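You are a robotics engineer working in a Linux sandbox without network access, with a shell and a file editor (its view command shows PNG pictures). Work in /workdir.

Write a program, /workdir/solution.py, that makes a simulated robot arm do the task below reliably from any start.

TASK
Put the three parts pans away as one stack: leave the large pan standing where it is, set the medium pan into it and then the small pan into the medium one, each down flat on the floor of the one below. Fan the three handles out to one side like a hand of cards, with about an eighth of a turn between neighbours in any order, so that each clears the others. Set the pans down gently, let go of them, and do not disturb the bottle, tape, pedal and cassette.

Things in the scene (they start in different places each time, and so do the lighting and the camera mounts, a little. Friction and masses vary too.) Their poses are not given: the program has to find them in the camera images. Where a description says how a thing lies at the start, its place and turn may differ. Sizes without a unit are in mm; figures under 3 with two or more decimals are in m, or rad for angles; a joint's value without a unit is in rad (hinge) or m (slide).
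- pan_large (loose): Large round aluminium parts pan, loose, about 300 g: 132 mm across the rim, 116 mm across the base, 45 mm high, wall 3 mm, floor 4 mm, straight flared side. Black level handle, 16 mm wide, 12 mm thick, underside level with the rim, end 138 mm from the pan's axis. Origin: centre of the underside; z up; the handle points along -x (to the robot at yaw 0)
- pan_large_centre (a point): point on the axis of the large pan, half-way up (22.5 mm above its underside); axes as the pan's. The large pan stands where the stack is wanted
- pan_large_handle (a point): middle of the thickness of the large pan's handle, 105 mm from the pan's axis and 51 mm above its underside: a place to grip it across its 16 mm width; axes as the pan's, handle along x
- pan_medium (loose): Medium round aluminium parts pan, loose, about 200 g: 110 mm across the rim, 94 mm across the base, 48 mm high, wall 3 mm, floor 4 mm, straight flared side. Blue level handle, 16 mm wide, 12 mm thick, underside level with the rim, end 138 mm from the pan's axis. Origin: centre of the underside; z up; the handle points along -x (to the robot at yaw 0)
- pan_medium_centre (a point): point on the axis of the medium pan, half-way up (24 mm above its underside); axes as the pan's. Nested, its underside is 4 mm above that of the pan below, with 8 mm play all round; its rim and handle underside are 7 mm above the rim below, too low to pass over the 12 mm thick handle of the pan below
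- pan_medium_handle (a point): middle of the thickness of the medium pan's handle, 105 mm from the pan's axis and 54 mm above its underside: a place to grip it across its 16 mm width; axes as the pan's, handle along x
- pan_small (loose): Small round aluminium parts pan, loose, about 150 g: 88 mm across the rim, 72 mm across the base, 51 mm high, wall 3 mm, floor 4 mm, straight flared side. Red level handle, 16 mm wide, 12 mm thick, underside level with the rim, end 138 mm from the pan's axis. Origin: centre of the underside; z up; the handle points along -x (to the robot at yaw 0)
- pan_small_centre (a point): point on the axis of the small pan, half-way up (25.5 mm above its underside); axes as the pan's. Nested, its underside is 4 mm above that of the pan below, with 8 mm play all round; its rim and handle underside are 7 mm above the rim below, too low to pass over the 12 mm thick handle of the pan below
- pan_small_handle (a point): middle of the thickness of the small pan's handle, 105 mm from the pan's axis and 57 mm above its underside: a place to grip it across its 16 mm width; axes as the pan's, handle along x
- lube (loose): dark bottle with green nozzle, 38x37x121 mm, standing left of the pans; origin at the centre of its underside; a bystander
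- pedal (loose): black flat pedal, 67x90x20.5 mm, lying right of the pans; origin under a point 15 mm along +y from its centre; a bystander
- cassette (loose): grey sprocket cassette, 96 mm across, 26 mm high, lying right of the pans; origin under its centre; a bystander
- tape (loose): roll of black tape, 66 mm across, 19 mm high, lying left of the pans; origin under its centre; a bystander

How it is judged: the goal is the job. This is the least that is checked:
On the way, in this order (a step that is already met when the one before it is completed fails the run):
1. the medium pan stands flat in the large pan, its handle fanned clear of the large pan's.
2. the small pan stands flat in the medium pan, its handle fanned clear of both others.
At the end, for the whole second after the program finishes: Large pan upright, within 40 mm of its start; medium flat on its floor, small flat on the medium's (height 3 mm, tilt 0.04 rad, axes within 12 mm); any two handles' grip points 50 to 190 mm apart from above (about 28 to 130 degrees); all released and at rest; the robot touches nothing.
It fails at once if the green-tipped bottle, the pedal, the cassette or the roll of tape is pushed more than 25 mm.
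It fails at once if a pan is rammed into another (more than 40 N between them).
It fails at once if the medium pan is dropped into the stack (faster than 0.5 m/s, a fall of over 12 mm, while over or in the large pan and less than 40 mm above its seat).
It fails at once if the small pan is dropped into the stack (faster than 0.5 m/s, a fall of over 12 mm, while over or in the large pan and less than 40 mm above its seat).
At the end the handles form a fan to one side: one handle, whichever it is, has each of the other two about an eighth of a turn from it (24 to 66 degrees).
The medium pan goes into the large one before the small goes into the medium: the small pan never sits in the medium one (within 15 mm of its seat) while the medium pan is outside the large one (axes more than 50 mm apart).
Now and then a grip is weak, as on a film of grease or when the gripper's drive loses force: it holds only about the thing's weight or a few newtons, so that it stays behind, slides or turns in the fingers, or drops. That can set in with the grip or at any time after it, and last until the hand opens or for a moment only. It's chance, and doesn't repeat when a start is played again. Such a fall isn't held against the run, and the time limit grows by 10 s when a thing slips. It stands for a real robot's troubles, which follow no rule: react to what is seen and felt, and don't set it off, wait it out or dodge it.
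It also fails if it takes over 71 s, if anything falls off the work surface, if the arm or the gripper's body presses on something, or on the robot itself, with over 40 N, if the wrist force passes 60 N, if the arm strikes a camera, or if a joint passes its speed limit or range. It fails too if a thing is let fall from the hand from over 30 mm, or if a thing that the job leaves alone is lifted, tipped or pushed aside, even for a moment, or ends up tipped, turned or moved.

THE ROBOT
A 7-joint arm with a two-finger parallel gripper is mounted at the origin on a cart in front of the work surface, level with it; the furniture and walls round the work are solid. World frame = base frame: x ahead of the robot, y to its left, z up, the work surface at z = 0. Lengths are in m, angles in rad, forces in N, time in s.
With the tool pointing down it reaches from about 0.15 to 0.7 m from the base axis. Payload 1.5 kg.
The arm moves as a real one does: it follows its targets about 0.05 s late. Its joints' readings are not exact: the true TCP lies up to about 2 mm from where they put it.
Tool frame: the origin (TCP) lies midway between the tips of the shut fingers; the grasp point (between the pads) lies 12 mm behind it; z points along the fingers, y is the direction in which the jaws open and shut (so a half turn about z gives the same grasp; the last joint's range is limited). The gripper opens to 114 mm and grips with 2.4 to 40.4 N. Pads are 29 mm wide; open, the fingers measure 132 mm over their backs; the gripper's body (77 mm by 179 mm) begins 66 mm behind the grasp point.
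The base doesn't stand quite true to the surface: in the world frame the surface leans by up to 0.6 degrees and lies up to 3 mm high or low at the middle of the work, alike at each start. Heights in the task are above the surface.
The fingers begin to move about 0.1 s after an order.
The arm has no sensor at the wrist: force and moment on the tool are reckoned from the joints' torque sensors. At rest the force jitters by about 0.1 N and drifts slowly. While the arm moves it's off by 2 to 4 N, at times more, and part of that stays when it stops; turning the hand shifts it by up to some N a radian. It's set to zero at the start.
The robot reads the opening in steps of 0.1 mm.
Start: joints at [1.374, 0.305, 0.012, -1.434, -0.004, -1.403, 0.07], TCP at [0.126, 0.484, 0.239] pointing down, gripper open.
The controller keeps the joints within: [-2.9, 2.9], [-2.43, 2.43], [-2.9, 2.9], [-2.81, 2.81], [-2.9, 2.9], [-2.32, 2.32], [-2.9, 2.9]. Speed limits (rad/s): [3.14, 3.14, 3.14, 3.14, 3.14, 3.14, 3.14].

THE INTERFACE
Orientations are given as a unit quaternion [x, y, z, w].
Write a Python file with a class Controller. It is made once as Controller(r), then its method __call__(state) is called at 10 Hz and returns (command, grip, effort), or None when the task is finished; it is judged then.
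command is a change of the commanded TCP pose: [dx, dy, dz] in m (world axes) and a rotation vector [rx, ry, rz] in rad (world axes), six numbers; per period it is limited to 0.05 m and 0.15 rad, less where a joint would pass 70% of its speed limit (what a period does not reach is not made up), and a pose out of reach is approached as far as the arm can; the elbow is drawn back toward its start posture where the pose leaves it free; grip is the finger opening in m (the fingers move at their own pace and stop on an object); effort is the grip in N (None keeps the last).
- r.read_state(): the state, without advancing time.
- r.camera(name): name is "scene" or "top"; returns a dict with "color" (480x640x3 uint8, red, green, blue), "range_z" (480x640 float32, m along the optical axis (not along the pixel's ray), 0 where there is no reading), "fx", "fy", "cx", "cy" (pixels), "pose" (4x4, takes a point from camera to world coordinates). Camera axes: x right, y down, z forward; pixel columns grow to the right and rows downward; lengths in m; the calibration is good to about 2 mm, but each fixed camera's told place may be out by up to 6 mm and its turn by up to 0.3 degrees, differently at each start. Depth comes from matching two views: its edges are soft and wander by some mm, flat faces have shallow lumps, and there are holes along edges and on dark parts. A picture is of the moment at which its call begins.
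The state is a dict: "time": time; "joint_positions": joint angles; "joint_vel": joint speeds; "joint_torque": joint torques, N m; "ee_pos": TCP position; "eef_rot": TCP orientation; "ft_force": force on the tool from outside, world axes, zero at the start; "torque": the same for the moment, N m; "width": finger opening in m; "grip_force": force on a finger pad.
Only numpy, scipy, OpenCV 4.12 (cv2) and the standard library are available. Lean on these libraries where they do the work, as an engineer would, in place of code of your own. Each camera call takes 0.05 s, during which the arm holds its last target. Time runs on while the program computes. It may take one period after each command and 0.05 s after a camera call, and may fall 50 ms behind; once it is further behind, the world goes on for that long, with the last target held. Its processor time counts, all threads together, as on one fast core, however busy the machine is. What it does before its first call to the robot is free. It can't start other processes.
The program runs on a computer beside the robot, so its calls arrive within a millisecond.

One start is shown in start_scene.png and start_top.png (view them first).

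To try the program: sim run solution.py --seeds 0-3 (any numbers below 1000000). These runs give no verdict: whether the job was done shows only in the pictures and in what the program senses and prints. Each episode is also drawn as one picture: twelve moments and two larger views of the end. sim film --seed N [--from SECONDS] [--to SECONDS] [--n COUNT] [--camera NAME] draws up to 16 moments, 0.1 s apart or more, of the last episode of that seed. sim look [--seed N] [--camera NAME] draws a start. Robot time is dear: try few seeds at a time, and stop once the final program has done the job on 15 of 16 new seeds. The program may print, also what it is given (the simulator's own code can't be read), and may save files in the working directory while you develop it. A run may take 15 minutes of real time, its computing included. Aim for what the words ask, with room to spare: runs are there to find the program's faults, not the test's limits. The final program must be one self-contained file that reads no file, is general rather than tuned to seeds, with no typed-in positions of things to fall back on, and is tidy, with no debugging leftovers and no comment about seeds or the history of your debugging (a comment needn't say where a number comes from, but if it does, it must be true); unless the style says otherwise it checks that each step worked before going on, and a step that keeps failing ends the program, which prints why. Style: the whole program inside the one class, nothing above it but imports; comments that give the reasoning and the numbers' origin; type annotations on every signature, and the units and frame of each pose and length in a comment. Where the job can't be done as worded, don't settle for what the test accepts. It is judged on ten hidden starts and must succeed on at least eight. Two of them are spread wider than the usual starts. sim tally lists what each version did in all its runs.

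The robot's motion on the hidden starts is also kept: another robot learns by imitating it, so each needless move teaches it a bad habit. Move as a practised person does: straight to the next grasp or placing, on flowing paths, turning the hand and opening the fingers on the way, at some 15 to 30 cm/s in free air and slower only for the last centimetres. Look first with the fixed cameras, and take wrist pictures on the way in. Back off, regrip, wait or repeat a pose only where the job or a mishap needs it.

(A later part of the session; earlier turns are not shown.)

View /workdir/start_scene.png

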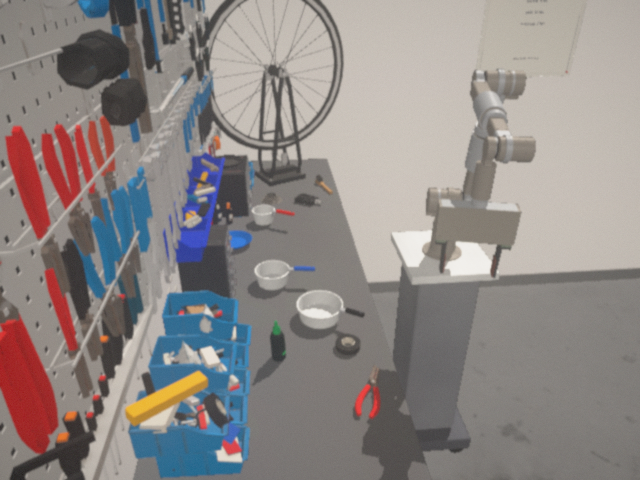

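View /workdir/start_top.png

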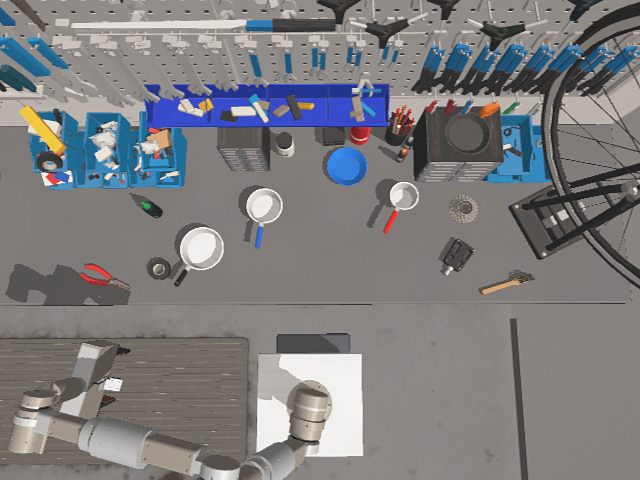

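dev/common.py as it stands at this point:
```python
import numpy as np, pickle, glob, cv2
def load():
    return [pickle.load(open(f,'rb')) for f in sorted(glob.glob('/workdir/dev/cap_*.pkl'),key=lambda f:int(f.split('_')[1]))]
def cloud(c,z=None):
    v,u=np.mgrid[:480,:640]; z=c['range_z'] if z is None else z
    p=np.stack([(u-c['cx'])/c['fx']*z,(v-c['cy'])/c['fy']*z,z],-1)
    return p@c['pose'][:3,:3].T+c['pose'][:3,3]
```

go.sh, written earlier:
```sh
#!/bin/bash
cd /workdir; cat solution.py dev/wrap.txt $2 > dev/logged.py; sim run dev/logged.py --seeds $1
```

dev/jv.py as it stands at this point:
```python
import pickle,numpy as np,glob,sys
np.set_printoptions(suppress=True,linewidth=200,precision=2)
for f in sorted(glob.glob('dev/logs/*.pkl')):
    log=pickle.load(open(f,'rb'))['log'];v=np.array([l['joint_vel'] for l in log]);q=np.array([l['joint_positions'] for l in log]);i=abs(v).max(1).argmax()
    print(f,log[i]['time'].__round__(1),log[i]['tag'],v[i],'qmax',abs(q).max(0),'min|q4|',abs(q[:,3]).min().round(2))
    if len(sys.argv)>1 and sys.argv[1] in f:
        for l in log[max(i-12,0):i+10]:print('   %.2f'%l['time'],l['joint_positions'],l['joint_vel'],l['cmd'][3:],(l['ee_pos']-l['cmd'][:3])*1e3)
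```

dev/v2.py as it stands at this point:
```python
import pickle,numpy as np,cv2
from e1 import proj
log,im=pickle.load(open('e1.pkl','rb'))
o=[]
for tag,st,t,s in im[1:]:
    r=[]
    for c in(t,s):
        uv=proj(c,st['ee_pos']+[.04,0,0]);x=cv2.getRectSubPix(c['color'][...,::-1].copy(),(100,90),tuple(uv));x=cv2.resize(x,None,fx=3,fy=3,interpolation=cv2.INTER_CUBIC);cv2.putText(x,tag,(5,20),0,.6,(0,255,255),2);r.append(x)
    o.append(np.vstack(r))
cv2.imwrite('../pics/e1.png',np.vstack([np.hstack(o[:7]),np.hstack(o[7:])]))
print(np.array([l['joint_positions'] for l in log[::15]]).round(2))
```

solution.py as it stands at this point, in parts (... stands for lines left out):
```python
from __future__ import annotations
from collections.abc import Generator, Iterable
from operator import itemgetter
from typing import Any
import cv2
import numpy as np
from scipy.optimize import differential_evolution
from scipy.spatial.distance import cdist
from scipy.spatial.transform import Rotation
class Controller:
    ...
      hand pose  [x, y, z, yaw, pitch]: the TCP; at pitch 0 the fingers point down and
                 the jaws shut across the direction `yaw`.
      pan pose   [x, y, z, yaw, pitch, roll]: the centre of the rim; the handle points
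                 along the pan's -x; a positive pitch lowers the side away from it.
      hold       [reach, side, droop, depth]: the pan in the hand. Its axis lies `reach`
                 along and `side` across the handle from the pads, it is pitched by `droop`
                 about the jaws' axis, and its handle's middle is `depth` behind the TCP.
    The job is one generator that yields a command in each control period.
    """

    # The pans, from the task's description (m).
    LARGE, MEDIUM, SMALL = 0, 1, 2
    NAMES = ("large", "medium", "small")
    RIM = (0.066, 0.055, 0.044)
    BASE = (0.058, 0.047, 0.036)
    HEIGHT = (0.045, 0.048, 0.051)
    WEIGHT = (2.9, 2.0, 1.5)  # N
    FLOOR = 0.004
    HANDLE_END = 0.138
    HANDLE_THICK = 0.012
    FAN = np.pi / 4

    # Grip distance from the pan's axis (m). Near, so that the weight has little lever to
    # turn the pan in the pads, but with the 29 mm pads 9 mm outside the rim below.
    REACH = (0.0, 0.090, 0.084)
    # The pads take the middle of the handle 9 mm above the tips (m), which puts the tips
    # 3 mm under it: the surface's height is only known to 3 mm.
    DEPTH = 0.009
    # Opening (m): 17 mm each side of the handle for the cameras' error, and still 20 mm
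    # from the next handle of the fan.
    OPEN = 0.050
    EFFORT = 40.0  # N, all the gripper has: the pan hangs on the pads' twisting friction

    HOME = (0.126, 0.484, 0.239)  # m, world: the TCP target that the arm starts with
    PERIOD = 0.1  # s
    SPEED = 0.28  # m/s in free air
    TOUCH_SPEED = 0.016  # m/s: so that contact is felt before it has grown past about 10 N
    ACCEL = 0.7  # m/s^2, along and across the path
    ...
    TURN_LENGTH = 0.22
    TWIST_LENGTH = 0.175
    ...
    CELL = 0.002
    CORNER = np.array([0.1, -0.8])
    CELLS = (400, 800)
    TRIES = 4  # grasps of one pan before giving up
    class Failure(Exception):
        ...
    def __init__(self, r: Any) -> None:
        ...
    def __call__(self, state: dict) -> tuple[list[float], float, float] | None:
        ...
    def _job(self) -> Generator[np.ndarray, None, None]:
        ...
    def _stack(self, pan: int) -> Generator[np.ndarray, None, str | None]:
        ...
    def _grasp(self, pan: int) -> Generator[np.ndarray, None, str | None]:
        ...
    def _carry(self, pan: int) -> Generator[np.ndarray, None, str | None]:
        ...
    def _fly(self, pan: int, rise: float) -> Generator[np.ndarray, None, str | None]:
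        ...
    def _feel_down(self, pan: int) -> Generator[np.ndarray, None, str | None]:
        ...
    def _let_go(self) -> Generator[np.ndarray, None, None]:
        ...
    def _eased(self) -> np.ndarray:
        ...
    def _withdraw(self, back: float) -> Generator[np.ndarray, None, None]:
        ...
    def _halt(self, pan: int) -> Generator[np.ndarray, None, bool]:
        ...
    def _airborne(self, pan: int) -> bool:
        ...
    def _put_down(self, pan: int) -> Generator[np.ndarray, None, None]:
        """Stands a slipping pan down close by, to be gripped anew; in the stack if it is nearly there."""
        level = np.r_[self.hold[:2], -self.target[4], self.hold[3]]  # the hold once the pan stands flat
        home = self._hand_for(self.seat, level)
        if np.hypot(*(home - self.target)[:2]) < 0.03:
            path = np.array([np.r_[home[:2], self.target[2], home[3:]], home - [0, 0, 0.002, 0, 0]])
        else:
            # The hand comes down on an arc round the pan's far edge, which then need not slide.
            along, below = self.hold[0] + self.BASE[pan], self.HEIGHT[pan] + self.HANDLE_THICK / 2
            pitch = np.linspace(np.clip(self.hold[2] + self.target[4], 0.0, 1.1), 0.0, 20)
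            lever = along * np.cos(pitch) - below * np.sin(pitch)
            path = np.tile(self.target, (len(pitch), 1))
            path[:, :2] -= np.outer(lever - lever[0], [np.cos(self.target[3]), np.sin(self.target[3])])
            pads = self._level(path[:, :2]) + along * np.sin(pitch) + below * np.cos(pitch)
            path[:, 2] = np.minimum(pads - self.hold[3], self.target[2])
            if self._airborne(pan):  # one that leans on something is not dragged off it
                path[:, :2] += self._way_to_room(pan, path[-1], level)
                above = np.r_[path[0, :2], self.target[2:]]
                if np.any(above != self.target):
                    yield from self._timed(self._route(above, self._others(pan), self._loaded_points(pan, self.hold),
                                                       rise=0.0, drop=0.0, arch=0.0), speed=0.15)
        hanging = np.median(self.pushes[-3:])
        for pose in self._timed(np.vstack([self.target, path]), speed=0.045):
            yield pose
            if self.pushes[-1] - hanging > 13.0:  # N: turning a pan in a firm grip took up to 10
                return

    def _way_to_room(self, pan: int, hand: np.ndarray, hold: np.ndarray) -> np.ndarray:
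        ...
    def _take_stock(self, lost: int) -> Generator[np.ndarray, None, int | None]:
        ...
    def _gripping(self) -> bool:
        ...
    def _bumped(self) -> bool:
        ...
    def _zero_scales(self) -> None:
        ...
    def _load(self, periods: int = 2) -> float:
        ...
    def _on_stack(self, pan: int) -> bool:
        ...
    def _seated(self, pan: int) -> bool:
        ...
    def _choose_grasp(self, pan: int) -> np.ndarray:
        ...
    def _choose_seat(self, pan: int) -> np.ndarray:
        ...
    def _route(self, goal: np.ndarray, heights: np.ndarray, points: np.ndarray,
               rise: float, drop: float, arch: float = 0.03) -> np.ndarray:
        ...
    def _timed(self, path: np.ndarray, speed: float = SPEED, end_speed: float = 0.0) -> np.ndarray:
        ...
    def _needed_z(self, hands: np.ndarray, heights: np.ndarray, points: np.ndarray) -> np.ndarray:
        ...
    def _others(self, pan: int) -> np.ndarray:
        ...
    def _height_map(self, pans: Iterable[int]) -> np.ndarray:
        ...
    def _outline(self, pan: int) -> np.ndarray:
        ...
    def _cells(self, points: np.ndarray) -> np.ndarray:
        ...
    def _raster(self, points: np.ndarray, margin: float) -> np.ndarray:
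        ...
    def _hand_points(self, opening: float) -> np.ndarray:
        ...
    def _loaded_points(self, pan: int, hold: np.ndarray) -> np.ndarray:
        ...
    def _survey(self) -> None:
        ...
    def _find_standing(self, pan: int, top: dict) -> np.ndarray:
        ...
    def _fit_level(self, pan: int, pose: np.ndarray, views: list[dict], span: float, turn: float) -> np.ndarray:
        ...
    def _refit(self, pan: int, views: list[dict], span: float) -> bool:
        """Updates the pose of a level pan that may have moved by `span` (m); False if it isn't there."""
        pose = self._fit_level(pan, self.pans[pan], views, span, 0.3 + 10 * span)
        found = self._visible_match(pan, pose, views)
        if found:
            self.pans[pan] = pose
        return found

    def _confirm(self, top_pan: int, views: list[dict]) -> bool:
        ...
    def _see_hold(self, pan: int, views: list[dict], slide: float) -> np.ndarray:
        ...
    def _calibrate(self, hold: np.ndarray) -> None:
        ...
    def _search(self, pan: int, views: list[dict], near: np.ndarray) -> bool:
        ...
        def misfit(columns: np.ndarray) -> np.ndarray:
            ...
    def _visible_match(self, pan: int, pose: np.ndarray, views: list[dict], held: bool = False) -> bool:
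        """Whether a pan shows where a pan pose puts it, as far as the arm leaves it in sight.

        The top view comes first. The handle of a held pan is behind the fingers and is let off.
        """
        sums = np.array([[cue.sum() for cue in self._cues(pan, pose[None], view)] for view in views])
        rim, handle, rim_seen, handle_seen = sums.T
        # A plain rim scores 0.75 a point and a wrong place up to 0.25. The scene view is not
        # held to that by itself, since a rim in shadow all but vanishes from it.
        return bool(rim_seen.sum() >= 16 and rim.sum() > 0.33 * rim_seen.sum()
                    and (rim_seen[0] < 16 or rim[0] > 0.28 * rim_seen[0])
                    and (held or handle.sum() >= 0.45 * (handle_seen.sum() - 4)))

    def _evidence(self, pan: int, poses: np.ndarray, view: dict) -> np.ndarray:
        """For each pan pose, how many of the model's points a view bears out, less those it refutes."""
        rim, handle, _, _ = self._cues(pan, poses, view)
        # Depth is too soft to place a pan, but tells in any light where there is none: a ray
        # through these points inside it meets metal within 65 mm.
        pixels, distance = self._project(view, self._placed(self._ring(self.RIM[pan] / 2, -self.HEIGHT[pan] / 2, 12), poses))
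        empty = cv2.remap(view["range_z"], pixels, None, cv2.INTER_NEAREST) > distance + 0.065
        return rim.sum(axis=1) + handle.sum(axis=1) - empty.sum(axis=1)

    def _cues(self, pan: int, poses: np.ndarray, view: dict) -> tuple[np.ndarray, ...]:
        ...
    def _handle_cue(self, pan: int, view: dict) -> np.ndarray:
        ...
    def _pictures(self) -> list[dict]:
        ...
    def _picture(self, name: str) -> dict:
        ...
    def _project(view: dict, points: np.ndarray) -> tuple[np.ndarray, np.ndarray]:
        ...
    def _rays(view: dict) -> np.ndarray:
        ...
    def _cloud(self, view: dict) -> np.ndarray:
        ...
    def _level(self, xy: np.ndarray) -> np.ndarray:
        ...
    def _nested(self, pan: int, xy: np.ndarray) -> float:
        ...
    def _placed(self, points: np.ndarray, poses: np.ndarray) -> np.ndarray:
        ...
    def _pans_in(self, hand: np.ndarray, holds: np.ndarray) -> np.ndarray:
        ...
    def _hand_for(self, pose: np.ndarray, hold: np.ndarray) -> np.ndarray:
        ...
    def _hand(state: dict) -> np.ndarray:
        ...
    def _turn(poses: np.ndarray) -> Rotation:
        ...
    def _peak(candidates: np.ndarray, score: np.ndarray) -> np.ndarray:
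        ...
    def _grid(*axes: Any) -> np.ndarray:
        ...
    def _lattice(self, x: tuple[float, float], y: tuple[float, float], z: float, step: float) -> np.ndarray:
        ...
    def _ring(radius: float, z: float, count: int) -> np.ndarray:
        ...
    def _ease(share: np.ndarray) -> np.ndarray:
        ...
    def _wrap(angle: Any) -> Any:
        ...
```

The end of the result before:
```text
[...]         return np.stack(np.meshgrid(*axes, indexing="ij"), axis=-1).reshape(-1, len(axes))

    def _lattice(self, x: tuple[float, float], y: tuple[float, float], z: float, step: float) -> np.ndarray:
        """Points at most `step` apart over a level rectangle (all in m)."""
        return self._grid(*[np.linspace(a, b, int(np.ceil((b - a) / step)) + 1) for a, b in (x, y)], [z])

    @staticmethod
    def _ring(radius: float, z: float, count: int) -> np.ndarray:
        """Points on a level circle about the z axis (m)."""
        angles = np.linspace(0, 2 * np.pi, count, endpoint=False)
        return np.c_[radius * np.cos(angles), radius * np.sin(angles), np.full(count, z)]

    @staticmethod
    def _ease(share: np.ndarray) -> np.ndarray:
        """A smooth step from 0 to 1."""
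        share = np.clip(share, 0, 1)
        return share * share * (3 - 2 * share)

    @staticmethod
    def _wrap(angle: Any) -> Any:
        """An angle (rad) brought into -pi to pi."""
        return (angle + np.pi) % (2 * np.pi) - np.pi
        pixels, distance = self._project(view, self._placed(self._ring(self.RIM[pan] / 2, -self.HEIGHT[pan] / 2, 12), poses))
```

```bash
cd /workdir; python3 - <<'E'
s=open('solution.py').read()
def rep(a,b):
    global s
    assert s.count(a)==1,a
    s=s.replace(a,b)
rep("path = np.array([np.r_[home[:2], self.target[2], home[3:]], home - [0, 0, 0.002, 0, 0]])","""path = np.array([home, home])
            path[:, 2] = self.target[2], min(self.target[2], home[2]) - 0.002""")
rep("span, 0.3 + 10 * span)","span, span / self.RIM[self.MEDIUM])  # or its rim turned by as much")
rep("a wrong place up to 0.25","a wrong place under 0.3")
rep("pads 9 mm outside the rim below","pads at least 9 mm outside the rim below")
rep("and still 20 mm\n","and still about 20 mm\n")
rep("""        pixels, distance = self._project(view, self._placed(self._ring(self.RIM[pan] / 2, -self.HEIGHT[pan] / 2, 12), poses))
""","""        inside = self._ring(self.RIM[pan] / 2, -self.HEIGHT[pan] / 2, 12)
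        pixels, distance = self._project(view, self._placed(inside, poses))
""")
rep("The job is one generator that yields a command in each control period.","The job is one generator that yields the hand pose to command in each control period.")
open('solution.py','w').write(s)
E
sed -n 292,615p solution.py; rm dev/logs/*; echo 77 > dev/salt.json; dev/go.sh 40-47 dev/inj.txt | grep -v -e drawn -e printed -e ' hold '
cat > dev/by.py <<'E'
import sys;sys.path.insert(0,'/workdir')
from common import *
o=[]
for f in sorted(glob.glob('logs/*.pkl')):
    V=[v for g in sorted(glob.glob('logs/v%s*'%f[5:-4])) for v in pickle.load(open(g,'rb')) if v['name']=='top']
    a,b=[v['color'][140:310,110:510,::-1] for v in(V[0],V[-1])]
    o.append(cv2.resize(np.hstack([b,np.clip(cv2.absdiff(a,b).astype(int)*4,0,255).astype('u1')]),None,fx=1.25,fy=1.25))
cv2.imwrite('../pics/e1.png',np.vstack([np.hstack(o[i:i+2]) for i in range(0,len(o)-1,2)]))
E
cd dev; python3 by.py
```

View /workdir/pics/e1.png

```text
        level = np.r_[self.hold[:2], -self.target[4], self.hold[3]]  # the hold once the pan stands flat
        home = self._hand_for(self.seat, level)
        if np.hypot(*(home - self.target)[:2]) < 0.03:
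            path = np.array([home, home])
            path[:, 2] = self.target[2], min(self.target[2], home[2]) - 0.002
        else:
            # The hand comes down on an arc round the pan's far edge, which then need not slide.
            along, below = self.hold[0] + self.BASE[pan], self.HEIGHT[pan] + self.HANDLE_THICK / 2
            pitch = np.linspace(np.clip(self.hold[2] + self.target[4], 0.0, 1.1), 0.0, 20)
            lever = along * np.cos(pitch) - below * np.sin(pitch)
            path = np.tile(self.target, (len(pitch), 1))
            path[:, :2] -= np.outer(lever - lever[0], [np.cos(self.target[3]), np.sin(self.target[3])])
            pads = self._level(path[:, :2]) + along * np.sin(pitch) + below * np.cos(pitch)
            path[:, 2] = np.minimum(pads - self.hold[3], self.target[2])
            if self._airborne(pan):  # one that leans on something is not dragged off it
                path[:, :2] += self._way_to_room(pan, path[-1], level)
                above = np.r_[path[0, :2], self.target[2:]]
                if np.any(above != self.target):
                    yield from self._timed(self._route(above, self._others(pan), self._loaded_points(pan, self.hold),
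                                                       rise=0.0, drop=0.0, arch=0.0), speed=0.15)
        hanging = np.median(self.pushes[-3:])
        for pose in self._timed(np.vstack([self.target, path]), speed=0.045):
            yield pose
            if self.pushes[-1] - hanging > 13.0:  # N: turning a pan in a firm grip took up to 10
                return

    def _way_to_room(self, pan: int, hand: np.ndarray, hold: np.ndarray) -> np.ndarray:
        """The least shift (x, y in m, world) of a hand pose that stands its pan on free bench."""
        steps = 0.02 * np.arange(-8, 9)
        shifts = self._grid(steps, steps, *[[0.0]] * 3)
        hands = hand + shifts
        blocked = self._needed_z(hands, self._others(pan), self._loaded_points(pan, hold)) > hand[2] + 0.008
        centres = self._pans_in(hand, hold[None])[0, :2] + shifts[:, :2]
        blocked |= (centres[:, 0] < self.front + 0.12) | (np.hypot(*hands[:, :2].T) > 0.66)
        return shifts[np.argmin(np.hypot(*shifts[:, :2].T) + blocked), :2]

    def _take_stock(self, lost: int) -> Generator[np.ndarray, None, int | None]:
        """Clears the view, finds the pans again and returns the next to stack (None if none is left)."""
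        near = self.target[:2].copy()
        for _ in range(2):  # further back if the arm still hides them
            yield from self._withdraw(0.17)
            views = self._pictures()
            self._refit(self.LARGE, views, 0.04)
            if not self._search(lost, views, near):
                continue
            if lost == self.SMALL and self._on_stack(lost):
                self._refit(self.MEDIUM, views, 0.03)  # half hidden, and it was seated when the small one came
                return None if self._seated(lost) else lost
            other = self.MEDIUM + self.SMALL - lost
            both = self._refit(other, views, 0.012) or self._search(other, views, self.pans[other, :2])
            if (both or lost == self.MEDIUM) and not self._seated(self.MEDIUM):
                gap = cdist(self._outline(self.MEDIUM)[:, :2], self._outline(self.SMALL)[:, :2]).min()
                self.small_covered = not both or gap < 0.005
                return self.MEDIUM
            if both:
                return self.SMALL
        raise self.Failure("a pan is out of sight or does not lie so that it can be picked up")

    # ------------------------------------------------------------------ checks

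    def _gripping(self) -> bool:
        """Whether the pads press firmly on something as wide as a handle (16 mm)."""
        return 0.011 < self.state["width"] < 0.021 and self.state["grip_force"] > 0.75 * self.EFFORT

    def _bumped(self) -> bool:
        """Whether the upward force has just risen by 8 N, twice the error of a moving arm."""
        return bool(self.pushes[-1] - np.median(self.pushes[-10:]) > 8.0)

    def _zero_scales(self) -> None:
        """Sets up the weighing of a pan, with the hand still empty.

        The six readings' errors are as large as a pan's weight but go together, differently
        in each run. Generalised least squares, with their covariance so far, cancels most.
        """
        noise = np.cov(np.diff(self.wrenches, axis=0).T) / 2 + np.diag([0.1] * 3 + [0.01] * 3) ** 2
        newton = np.array([0, 0, 1, 0, -self.hold[0], 0])  # the wrench of 1 N at the pan's axis
        scales = np.linalg.solve(noise, newton)
        self.scales = scales / (scales @ newton)
        self.tare = float(np.median(np.array(self.wrenches[-5:]) @ self.scales))

    def _load(self, periods: int = 2) -> float:
        """The weight (N) that hung on the hand over the last periods."""
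        return float(np.mean(self.wrenches[-periods:], axis=0) @ self.scales) - self.tare

    def _on_stack(self, pan: int) -> bool:
        """Whether, as last seen, a pan overlaps the large one from above."""
        return bool(np.hypot(*(self.pans[pan] - self.pans[self.LARGE])[:2]) < self.RIM[self.LARGE] + self.BASE[pan])

    def _seated(self, pan: int) -> bool:
        """Whether, as last seen, a pan stands flat in the one below with its handle in the fan."""
        pose, below = self.pans[pan], self.pans[pan - 1]
        gaps = np.diff(np.sort(self._wrap(self.pans[:pan + 1, 3] - self.pans[self.LARGE, 3])))
        if pan == self.MEDIUM and gaps[0] > 1.5 * self.FAN:
            gaps /= 2  # the small pan's handle will go between the two
        # The limits on height and tilt are what the cameras can tell apart from a good seat.
        return bool(np.hypot(*(pose - below)[:2]) < 0.011
                    and abs(pose[2] - self._nested(pan, below[:2])) < 0.006
                    and np.hypot(*pose[4:]) < 0.1
                    and np.all(np.abs(gaps - self.FAN) < 0.3))

    # ------------------------------------------------------------------ choices

    def _choose_grasp(self, pan: int) -> np.ndarray:
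        """Sets the hold and opening for a pan and returns the hand pose.

        Where something stands close by the handle, the hand grips further out, opens less or leans.
        """
        pose, others = self.pans[pan], self._others(pan)
        options = []
        for lean, opening, out in self._grid((0.0, 0.3, -0.3), (self.OPEN, 0.036), (0.0, 0.012, 0.024)):
            hold = np.array([self.REACH[pan] + out, 0.0, lean, self.DEPTH])
            hand = self._hand_for(pose, hold)
            short = max(self._needed_z(hand[None], others, self._hand_points(opening))[0] - hand[2], 0.0)
            options.append((short, hold, opening, hand))
        _, self.hold, self.opening, hand = min(options, key=itemgetter(0))  # the first that is clear
        if abs(hand[3] - np.arctan2(hand[1], hand[0])) > 2.7:  # rad; the last joint stops at 2.9
            raise self.Failure(f"the {self.NAMES[pan]} pan's handle points away, beyond the wrist's range")
        return hand

    def _choose_seat(self, pan: int) -> np.ndarray:
        """The pan pose in the stack, in the fan that is clear of the clutter and needs least turning."""
        large = self.pans[self.LARGE, 3]
        if pan == self.MEDIUM:
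            fans = [large + self.FAN * side * np.array(steps)
                    for side in (1, -1) for steps in ((1, -1), (1, 2), (2, 1))]
        else:
            apart = self._wrap(self.pans[self.MEDIUM, 3] - large)
            step = np.sign(apart) * self.FAN
            yaws = [apart / 2] if abs(apart) > 1.5 * self.FAN else [-step, apart + step]
            fans = [large + np.array([yaw]) for yaw in yaws]
        centre = self.pans[pan - 1, :2]
        options = []
        for fan in fans:
            seats, cost = [], 0.0
            for p, yaw in enumerate(fan, start=pan):
                seats.append(np.r_[centre, self._nested(p, centre), yaw, 0.0, 0.0])
                hold = self.hold if p == pan else np.array([self.REACH[p], 0.0, 0.0, self.DEPTH])
                hand = self._hand_for(seats[-1], hold)
                points = self._loaded_points(p, hold)
                blocked = self._needed_z(hand[None], self.clutter, points)[0] - hand[2]
                twist = abs(self._wrap(yaw - np.arctan2(hand[1], hand[0])))
                # Turning costs 1 a radian; so do 2 mm of lacking headroom, 10 mm of stretch near
                # the arm's 0.7 m, and half a radian of wrist twist beyond a quarter turn.
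                cost += (abs(self._wrap(yaw - self.pans[p, 3])) + max(blocked, 0.0) / 0.002
                         + max(np.hypot(*hand[:2]) - 0.66, 0.0) / 0.01 + max(twist - np.pi / 2, 0.0) / 0.5)
                if p == self.MEDIUM:
                    # Handle and fingers keep 25 mm from the small pan, which has yet to be fetched.
                    low = self._placed(points[(points[:, 0] < 0.02) & (points[:, 2] < 0.05)], hand[None])[0]
                    gap = cdist(low[:, :2], self._outline(self.SMALL)[:, :2]).min()
                    cost += max(0.025 - gap, 0.0) / 0.003
            options.append((cost, seats[0]))
        return min(options, key=itemgetter(0))[1]

    # ------------------------------------------------------------------ paths

    def _route(self, goal: np.ndarray, heights: np.ndarray, points: np.ndarray,
               rise: float, drop: float, arch: float = 0.03) -> np.ndarray:
        """Hand poses from the present target to `goal`: straight from above, an arch from the side.

        It begins with `rise` and ends with `drop` (m) of vertical travel, and keeps `points`
        (m, the hand's upright frame) 10 mm clear of the height map in between. The crown
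        lies `arch` (m) higher than that takes, which gives the bends their room.
        """
        start = self.target
        along = (1 - np.cos(np.linspace(0, np.pi, 81))) / 2  # dense at the ends, where it bends
        path = start + np.outer(along, goal - start)
        # The hand turns on the way, and is done with it before the descent.
        turned = 0.5 * (self._ease(along / 0.95) + np.minimum(along / 0.95, 1.0))
        path[:, 3:] = start[3:] + np.outer(turned, (goal - start)[3:])
        need = self._needed_z(path, heights, points) + 0.010
        first, last = max(start[2] + rise, need[0]), max(goal[2] + drop, need[-1])
        crown = max(need.max(), min(first, last)) + arch
        if start[2] > crown:  # already high: no call to go up first
            first = start[2]
        top = np.interp(along, [0, 1], [max(first, crown), max(last, crown)])
        path[:, 2] = top
        for end, s in ((first, along), (last, 1 - along)):
            # A parabola from the vertical into the top line, as long as fits over what is below.
            depth = max(crown - end, 0.0)
            for length in (0.5, 0.35, 0.25, 0.15, 0.1, 0.05, 0.01):
                dip = depth * (1 - np.sqrt(np.minimum(s / length, 1))) ** 2
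                if np.all(top - dip >= need - 1e-6):
                    break
            path[:, 2] -= dip
        return np.vstack([start, path, goal])

    def _timed(self, path: np.ndarray, speed: float = SPEED, end_speed: float = 0.0) -> np.ndarray:
        """Samples a path of hand poses once a period, within `speed` (m/s) and ACCEL."""
        steps = np.diff(path, axis=0)
        twists = np.diff(path[:, 3] - np.arctan2(path[:, 1], path[:, 0]))  # the last joint's share
        lengths = np.max([np.linalg.norm(steps[:, :3], axis=1), self.TWIST_LENGTH * np.abs(twists),
                          self.TURN_LENGTH * np.linalg.norm(steps[:, 3:], axis=1)], axis=0)
        at = np.r_[0, np.cumsum(lengths + 1e-9)]
        s, ds = np.linspace(0, at[-1], int(at[-1] / 0.002) + 4, retstep=True)
        dense = np.stack([np.interp(s, at, column) for column in path.T], axis=1)
        # The bend is taken over about a period's travel, which the arm rounds off anyway.
        heading = cv2.GaussianBlur(np.gradient(dense[:, :3], ds, axis=0), (1, 0), 0, sigmaY=4)
        bend = np.linalg.norm(np.gradient(heading, ds, axis=0), axis=1)
        v = np.minimum(speed, np.sqrt(self.ACCEL / (bend + 1e-9)))
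        v = np.minimum(v, 0.035 + 2.8 * (s[-1] - s))  # easing off over the last 9 cm
        v[0], v[-1] = 0.0, end_speed
        v = np.sqrt(np.min(v ** 2 + 2 * self.ACCEL * np.abs(s[:, None] - s), axis=1))
        t = np.r_[0, np.cumsum(2 * ds / (v[1:] + v[:-1]))]
        ticks = np.linspace(0, t[-1], int(np.ceil(t[-1] / self.PERIOD)) + 1)[1:]
        return np.stack([np.interp(ticks, t, column) for column in dense.T], axis=1)

    def _needed_z(self, hands: np.ndarray, heights: np.ndarray, points: np.ndarray) -> np.ndarray:
        """For each hand pose, the TCP height (m, world) at which `points` would touch the height map."""
        placed = self._placed(points, hands)
        under = heights[tuple(np.moveaxis(self._cells(placed), -1, 0))]
        return hands[:, 2] + np.max(under - placed[..., 2], axis=1)

    def _others(self, pan: int) -> np.ndarray:
        """The height map of everything but one pan."""
        return self._height_map(p for p in range(3) if p != pan)

    def _height_map(self, pans: Iterable[int]) -> np.ndarray:
        """World z (m) of the clutter and of the given pans, these widened by 7 mm."""
        return np.maximum(self.clutter, self._raster(np.vstack([self._outline(pan) for pan in pans]), 0.007))

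    def _outline(self, pan: int) -> np.ndarray:
        """World points (m) on a pan's rim and on the top of its handle."""
        top = self._lattice((-self.HANDLE_END, -self.RIM[pan]), (-0.008, 0.008), self.HANDLE_THICK, 0.004)
        return self._placed(np.vstack([self._ring(self.RIM[pan], 0.0, 90), top]), self.pans[pan][None])[0]

    def _cells(self, points: np.ndarray) -> np.ndarray:
        """The grid cells (row, column) nearest to world points (m)."""
        return np.clip(np.rint((points[..., :2] - self.CORNER) / self.CELL).astype(int), 0, np.array(self.CELLS) - 1)

    def _raster(self, points: np.ndarray, margin: float) -> np.ndarray:
        """The highest z of world points (m) within `margin` (m) of each cell of the grid."""
        heights = np.zeros(self.CELLS, np.float32)
        np.maximum.at(heights, tuple(self._cells(points).T), points[:, 2])
        size = 2 * round(margin / self.CELL) + 1
        return cv2.dilate(heights, cv2.getStructuringElement(cv2.MORPH_ELLIPSE, (size, size)))

    def _hand_points(self, opening: float) -> np.ndarray:
        """The hand's underside at an opening (m, the hand's upright frame: x to the pan, z up, at the TCP)."""
        finger = (opening / 2, opening / 2 + 0.009)
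        return np.vstack([self._lattice((-0.0145, 0.0145), finger, 0.0, 0.01),
                          self._lattice((-0.0145, 0.0145), (-finger[1], -finger[0]), 0.0, 0.01),
                          self._lattice((-0.0145, 0.0145), (-0.008, 0.008), 0.015, 0.01),
                          self._lattice((-0.0385, 0.0385), (-0.0895, 0.0895), 0.078, 0.016),
                          # the bracket that the pictures show on the back of the body
                          self._lattice((-0.09, -0.0385), (-0.03, 0.03), 0.078, 0.016)])

    def _loaded_points(self, pan: int, hold: np.ndarray) -> np.ndarray:
        """The underside of the hand and the pan it holds (m, the hand's upright frame)."""
        base, rim, height = self.BASE[pan], self.RIM[pan], self.HEIGHT[pan]
        shell = np.vstack([self._ring(base * share, -height, 30) for share in (0.25, 0.5, 0.75, 1.0)]
                          + [self._ring((base + rim) / 2, -height / 2, 30), self._ring(rim, 0.0, 30),
                             self._lattice((-self.HANDLE_END, -rim), (-0.008, 0.008), 0.0, 0.016)])
        pose = self._pans_in(np.zeros(5), hold[None])[0]
        return np.vstack([self._hand_points(self.OPEN), pose[:3] + self._turn(pose).apply(shell)])

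    # ------------------------------------------------------------------ seeing

    def _survey(self) -> None:
        """Finds the bench, the pans and the clutter, and brings the two cameras to agree."""
        top, scene = self._pictures()
        cloud = self._cloud(top)
        # The arm waits beside the bench; what lies beyond its hand is the work.
        cloud = cloud[(cloud[:, 0] > self.state["ee_pos"][0] + 0.12) & (np.hypot(*cloud[:, :2].T) < 0.9)]
        plane = np.zeros(3)
        rows = np.c_[cloud[::4, :2], np.ones(len(cloud[::4]))]
        for band in (0.025, 0.012, 0.007, 0.007):  # m, narrowing to twice the depth's lumps
            flat = np.abs(rows @ plane - cloud[::4, 2]) < band
            plane = np.linalg.lstsq(rows[flat], cloud[::4, 2][flat], rcond=None)[0]
        # Depth gives the lean well but the height only to 10 mm, where the task promises
        # 3 mm at the middle of the work.
        middle = np.median(rows[flat], axis=0)
        self.surface = plane - [0, 0, plane @ middle]
        self.front = float(np.percentile(rows[flat, 0], 1))
        cloud[:, 2] -= plane @ middle
        for pan in range(3):
            self.pans[pan] = self._find_standing(pan, top)

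        # Each camera is out by its own 5 to 10 mm, so the truth is likelier between them.
        # The scene camera looks along y at a slant, and counts for less that way.
        shifts = self._grid(np.arange(-0.03, 0.031, 0.002), np.arange(-0.04, 0.041, 0.003), *[[0.0]] * 4)
        score = sum(self._evidence(pan, self.pans[pan] + shifts, scene) for pan in range(3))
        gap = self._peak(shifts, score)[:3]
        for name, view, shift in (("top", top, np.zeros(3)), ("scene", scene, gap)):
            cues = [self._cues(pan, self.pans[pan][None] + np.r_[shift, 0, 0, 0], view)[0] for pan in range(3)]
            self.contrast[name] *= max(np.mean(cues) / 0.75, 0.4)  # a rim in plain sight scores 0.75
        self.camera_shift["top"] = gap * [0.5, 0.25, 0.0]
        self.camera_shift["scene"] = self.camera_shift["top"] - gap
        self.pans[:, :3] += self.camera_shift["top"]
        cloud += self.camera_shift["top"]

        height = cloud[:, 2] - self._level(cloud[:, :2])
        keep = height > 0.015  # above the depth's lumps
        for pan, pose in enumerate(self.pans):
            x, y, _ = self._turn(pose).inv().apply(cloud - pose[:3]).T
            handle = (x < 0) & (x > -self.HANDLE_END - 0.02) & (np.abs(y) < 0.025)
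            keep &= ~((handle | (np.hypot(x, y) < self.RIM[pan] + 0.018)) & (height < 0.078))
        # Soft depth shaves thin tops: the 121 mm bottle read as low as 93 mm.
        cloud[:, 2] += 0.3 * height
        self.clutter = self._raster(cloud[keep], 0.010)

    def _find_standing(self, pan: int, top: dict) -> np.ndarray:
        """The pose of a pan standing on the bench, clear of the larger ones, in a top view."""
        plan = self.CORNER + self.CELL * np.moveaxis(np.indices(self.CELLS), 0, -1)
        pixels, _ = self._project(top, np.dstack([plan, self._level(plan) + self.HEIGHT[pan]]))
        rims = np.minimum(cv2.remap(top["rim"], pixels, None, cv2.INTER_LINEAR), 0.5)
        # Matched filter: a bright ring of the rim's size with nothing bright 8 mm outside it.
        off = np.hypot(*np.mgrid[-40:41, -40:41]) * self.CELL - (self.RIM[pan] - 0.001)
        ring, halo = np.exp(-(off / 0.002) ** 2), np.exp(-((off - 0.008) / 0.002) ** 2)
        match = cv2.filter2D(rims, -1, (ring / ring.sum() - halo / halo.sum()).astype(np.float32))
        for larger in range(pan):
            match[np.linalg.norm(plan - self.pans[larger, :2], axis=2) < self.RIM[larger] + 0.03] = -1.0
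        poses = []
        for _ in range(3):  # rim and handle together decide between the roundest places
            centre = plan[np.unravel_index(match.argmax(), match.shape)]
            pose = np.r_[centre, self._level(centre) + self.HEIGHT[pan], 0.0, 0.0, 0.0]
            poses.append(self._fit_level(pan, pose, [top], 0.004, np.pi))
            match[np.linalg.norm(plan - centre, axis=2) < 0.03] = -1.0
        pose = poses[self._evidence(pan, np.array(poses), top).argmax()]
        if not self._visible_match(pan, pose, [top]):
            raise self.Failure(f"cannot find the {self.NAMES[pan]} pan")
        return pose

    def _fit_level(self, pan: int, pose: np.ndarray, views: list[dict], span: float, turn: float) -> np.ndarray:
        """The best pose for a level pan within `span` (m) and `turn` (rad) of `pose`."""
seed 40: ran (19.59 s, 1.29 s of it while the program computed)
  peaks (forces smoothed over 0.04 s; joint_speed as a share of its limit): {'wrist_N': 15.66, 'joint_speed': 0.31}
    pans [ 0.629  0.296 -0.772  0.554  0.072 -0.378  0.548 -0.275 -0.713] shift [6.982 5.724]
    PLAN {'pan': 2, 'kind': 'blip', 'frac': 0.12, 'eff': 4.0}
    6.0 touch dz 2.9 F 5.7
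    9.3 confirm 1 True [0.645 0.651] [[32, 11, 48, 12], [31, 11, 48, 12]]
    11.7 INJECT at 0.054 to go
    11.9 fly: it moved in the fingers 0.017136 39.9
    12.5 put down, airborne False
    13.7 s, small pan: it moved in the fingers; looking again
    search 2 False [ 0.548 -0.271  0.052 -0.713  0.     0.   ] [[1, 0, 48, 12], [3, 0, 48, 12]]
    search 2 False [ 0.548 -0.271  0.052 -0.713  0.     0.   ] [[1, 0, 48, 12], [3, 0, 48, 12]]
    Stopped: a pan is out of sight or does not lie so that it can be picked up
    END med-large [0.474 1.822] small-med [ -88.642 -579.426] fan [45.  4.] large moved [1.942 4.125]
    log 2963_2392
seed 41: ran (24.52 s, 0.87 s of it while the program computed)
  peaks (forces smoothed over 0.04 s; joint_speed as a share of its limit): {'wrist_N': 7.33, 'joint_speed': 0.41}
    pans [ 0.525 -0.282  0.07   0.582  0.102  0.523  0.553  0.367  0.313] shift [ 0.111 -1.75 ]
    PLAN {'pan': 2, 'kind': 'drop', 'frac': 0.12, 'eff': 4.0}
    6.9 touch dz 1.0 F 4.7
    10.8 confirm 1 True [-0.465 -0.153] [[34, 11, 48, 12], [32, 9, 48, 11]]
    13.5 INJECT at 0.060 to go
    13.7 fly: the grip gave way 0.022746 0.0
    14.8 s, small pan: it fell from the fingers; looking again
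    search 2 True [ 0.504 -0.163  0.053 -0.099 -0.015  0.028] [[39, 10, 48, 10], [38, 11, 48, 12]]
    18.7 confirm 1 True [-0.533 -0.356] [[34, 11, 48, 12], [33, 10, 48, 12]]
    21.4 touch dz 1.5 F 7.7
    23.0 confirm 2 True [ 1.416 -2.783] [[33, 0, 46, 0], [28, 10, 48, 12]]
    The pans are stacked and their handles fanned.
    END med-large [-0.563  0.142] small-med [ 1.699 -3.169] fan [ 42. -49.] large moved [ 0.23  -0.282]
    log 2815_2393
seed 42: ran (22.36 s, 0.76 s of it while the program computed)
  peaks (forces smoothed over 0.04 s; joint_speed as a share of its limit): {'wrist_N': 7.03, 'joint_speed': 0.63}
    pans [ 0.652  0.004  0.455  0.466  0.293  0.209  0.601 -0.285  0.741] shift [ 0.248 -1.749]
    PLAN {'pan': 1, 'kind': 'grease', 'frac': 0.99, 'eff': 2.4}
    2.9 INJECT at 0.302 to go
    3.5 fly: it moved in the fingers 0.016524 39.9
    4.0 put down, airborne False
    6.0 s, medium pan: it moved in the fingers; looking again
    search 1 True [ 0.45   0.26   0.048  0.159 -0.018  0.02 ] [[36, 11, 48, 12], [36, 11, 48, 12]]
    13.2 touch dz -1.4 F 4.3
    16.0 confirm 1 True [ 2.855 -1.693] [[34, 11, 48, 12], [37, 10, 48, 12]]
    19.3 touch dz -0.0 F 4.3
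    20.9 confirm 2 True [ 2.306 -1.061] [[5, 3, 7, 4], [37, 11, 48, 12]]
    The pans are stacked and their handles fanned.
    END med-large [ 1.906 -1.612] small-med [ 1.856 -0.874] fan [-45.  45.] large moved [0.598 0.511]
    log 0041_2395
seed 43: ran (25.53 s, 0.93 s of it while the program computed)
  peaks (forces smoothed over 0.04 s; joint_speed as a share of its limit): {'wrist_N': 10.11, 'joint_speed': 0.58}
    pans [ 0.572  0.241  0.069  0.562 -0.006 -0.435  0.604 -0.341  0.402] shift [0.991 3.749]
    PLAN {'pan': 1, 'kind': 'blip', 'frac': 0.03, 'eff': 8.0}
    5.4 INJECT at 0.002 to go
    5.7 fly: it moved in the fingers 0.01581 40.001277923583984
    6.3 put down, airborne False
    7.7 s, medium pan: it moved in the fingers; looking again
    search 1 True [ 0.577  0.241  0.052 -0.645  0.016 -0.188] [[29, 11, 48, 12], [39, 11, 48, 12]]
    14.2 touch dz -1.3 F 7.7
    18.0 confirm 1 True [-0.71  -2.153] [[33, 11, 48, 12], [33, 11, 48, 12]]
    22.4 touch dz -0.9 F 4.1
    24.0 confirm 2 True [ 0.256 -0.595] [[28, 0, 43, 2], [40, 11, 48, 12]]
    The pans are stacked and their handles fanned.
    END med-large [-0.712 -2.147] small-med [ 0.519 -0.075] fan [-49.  42.] large moved [-0.924  6.05 ]
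    log 2413_2394
seed 44: ran (22.55 s, 0.85 s of it while the program computed)
  peaks (forces smoothed over 0.04 s; joint_speed as a share of its limit): {'wrist_N': 5.44, 'joint_speed': 0.54}
    pans [ 0.619  0.25   0.622  0.678  0.045 -0.12   0.517 -0.133 -0.125] shift [1.95 1.25]
    PLAN {'pan': 1, 'kind': 'drop', 'frac': 0.25, 'eff': 2.4}
    5.2 INJECT at 0.032 to go
    5.4 fly: the grip gave way 0.022746 0.0
    6.4 s, medium pan: it fell from the fingers; looking again
    search 1 True [ 0.625  0.248  0.055  0.126 -0.016  0.018] [[37, 11, 48, 12], [38, 10, 48, 12]]
    12.6 touch dz -0.2 F 3.8
    15.4 confirm 1 True [0.421 0.657] [[37, 11, 48, 12], [37, 10, 48, 12]]
    19.4 touch dz -1.2 F 4.5
    21.1 confirm 2 True [1.057 3.52 ] [[34, 2, 48, 3], [42, 12, 48, 12]]
    The pans are stacked and their handles fanned.
    END med-large [0.429 0.929] small-med [0.956 3.681] fan [-44. -91.] large moved [-0.458 -0.031]
    log 2504_2430
seed 45: ran (23.05 s, 0.85 s of it while the program computed)
  peaks (forces smoothed over 0.04 s; joint_speed as a share of its limit): {'wrist_N': 8.58, 'joint_speed': 0.68}
    pans [ 0.568 -0.254  0.602  0.562  0.178 -0.034  0.524 -0.061  0.62 ] shift [-1.644  2.738]
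    PLAN {'pan': 1, 'kind': 'grease', 'frac': 0.12, 'eff': 4.0}
    5.3 INJECT at 0.034 to go
    5.6 fly: it moved in the fingers 0.016014 39.9
    6.2 put down, airborne False
    8.0 s, medium pan: it moved in the fingers; looking again
    search 1 True [ 0.569 -0.253  0.049 -0.133 -0.008 -0.186] [[36, 11, 48, 12], [19, 10, 48, 12]]
    14.6 touch dz -5.4 F 5.9
    16.8 confirm 1 True [0.11  0.644] [[30, 11, 43, 12], [19, 1, 48, 4]]
    19.9 touch dz -0.3 F 4.5
    21.6 confirm 2 True [ 1.806 -1.382] [[31, 0, 42, 0], [20, 11, 48, 12]]
    The pans are stacked and their handles fanned.
    END med-large [0.517 0.382] small-med [ 1.479 -1.244] fan [-46.  46.] large moved [-7.213  2.355]
    log 2540_2438
seed 46: ran (18.44 s, 0.84 s of it while the program computed)
  peaks (forces smoothed over 0.04 s; joint_speed as a share of its limit): {'wrist_N': 9.42, 'joint_speed': 0.49}
    pans [ 0.625 -0.018  0.159  0.57   0.146  0.517  0.65  -0.283 -0.405] shift [-3.001  3.501]
    PLAN {'pan': 1, 'kind': 'grease', 'frac': 0.03, 'eff': 8.0}
    5.0 INJECT at 0.002 to go
    5.2 fly: it moved in the fingers 0.015912 39.9
    5.8 put down, airborne False
    7.6 s, medium pan: it moved in the fingers; looking again
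    search 1 True [ 0.623 -0.025  0.054  0.944 -0.021  0.004] [[37, 11, 48, 12], [41, 10, 48, 12]]
    11.9 confirm 1 True [5.316 5.837] [[36, 11, 48, 12], [42, 9, 48, 12]]
    15.3 touch dz -0.2 F 11.1
    16.9 confirm 2 True [ 1.344 -1.512] [[38, 0, 48, 2], [44, 11, 48, 12]]
    The pans are stacked and their handles fanned.
    END med-large [5.54  4.658] small-med [ 1.798 -0.521] fan [ 41. -50.] large moved [ -6.916 -13.996]
    log 0177_2446
seed 47: ran (25.3 s, 0.8 s of it while the program computed)
  peaks (forces smoothed over 0.04 s; joint_speed as a share of its limit): {'wrist_N': 8.03, 'joint_speed': 0.43}
    pans [ 0.523  0.356 -0.319  0.579 -0.209  0.763  0.513  0.156  0.577] shift [ 0.001 -1.75 ]
    PLAN {'pan': 1, 'kind': 'grease', 'frac': 0.7, 'eff': 4.0}
    5.7 INJECT at 0.371 to go
    5.8 fly: it moved in the fingers 0.01632 39.9
    6.5 put down, airborne False
    9.4 s, medium pan: it moved in the fingers; looking again
    search 1 True [ 0.517 -0.059  0.049  0.979 -0.034 -0.003] [[44, 11, 48, 12], [34, 10, 48, 12]]
    17.1 touch dz -0.2 F 3.6
    19.1 confirm 1 True [2.124 2.321] [[32, 1, 48, 3], [30, 11, 48, 12]]
    22.2 touch dz -0.4 F 6.5
    23.8 confirm 2 True [0.423 1.385] [[30, 0, 48, 3], [32, 11, 48, 12]]
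    The pans are stacked and their handles fanned.
    END med-large [2.355 3.298] small-med [0.52  1.729] fan [91. 43.] large moved [0.396 0.231]
    log 3560_2454
8 run
```

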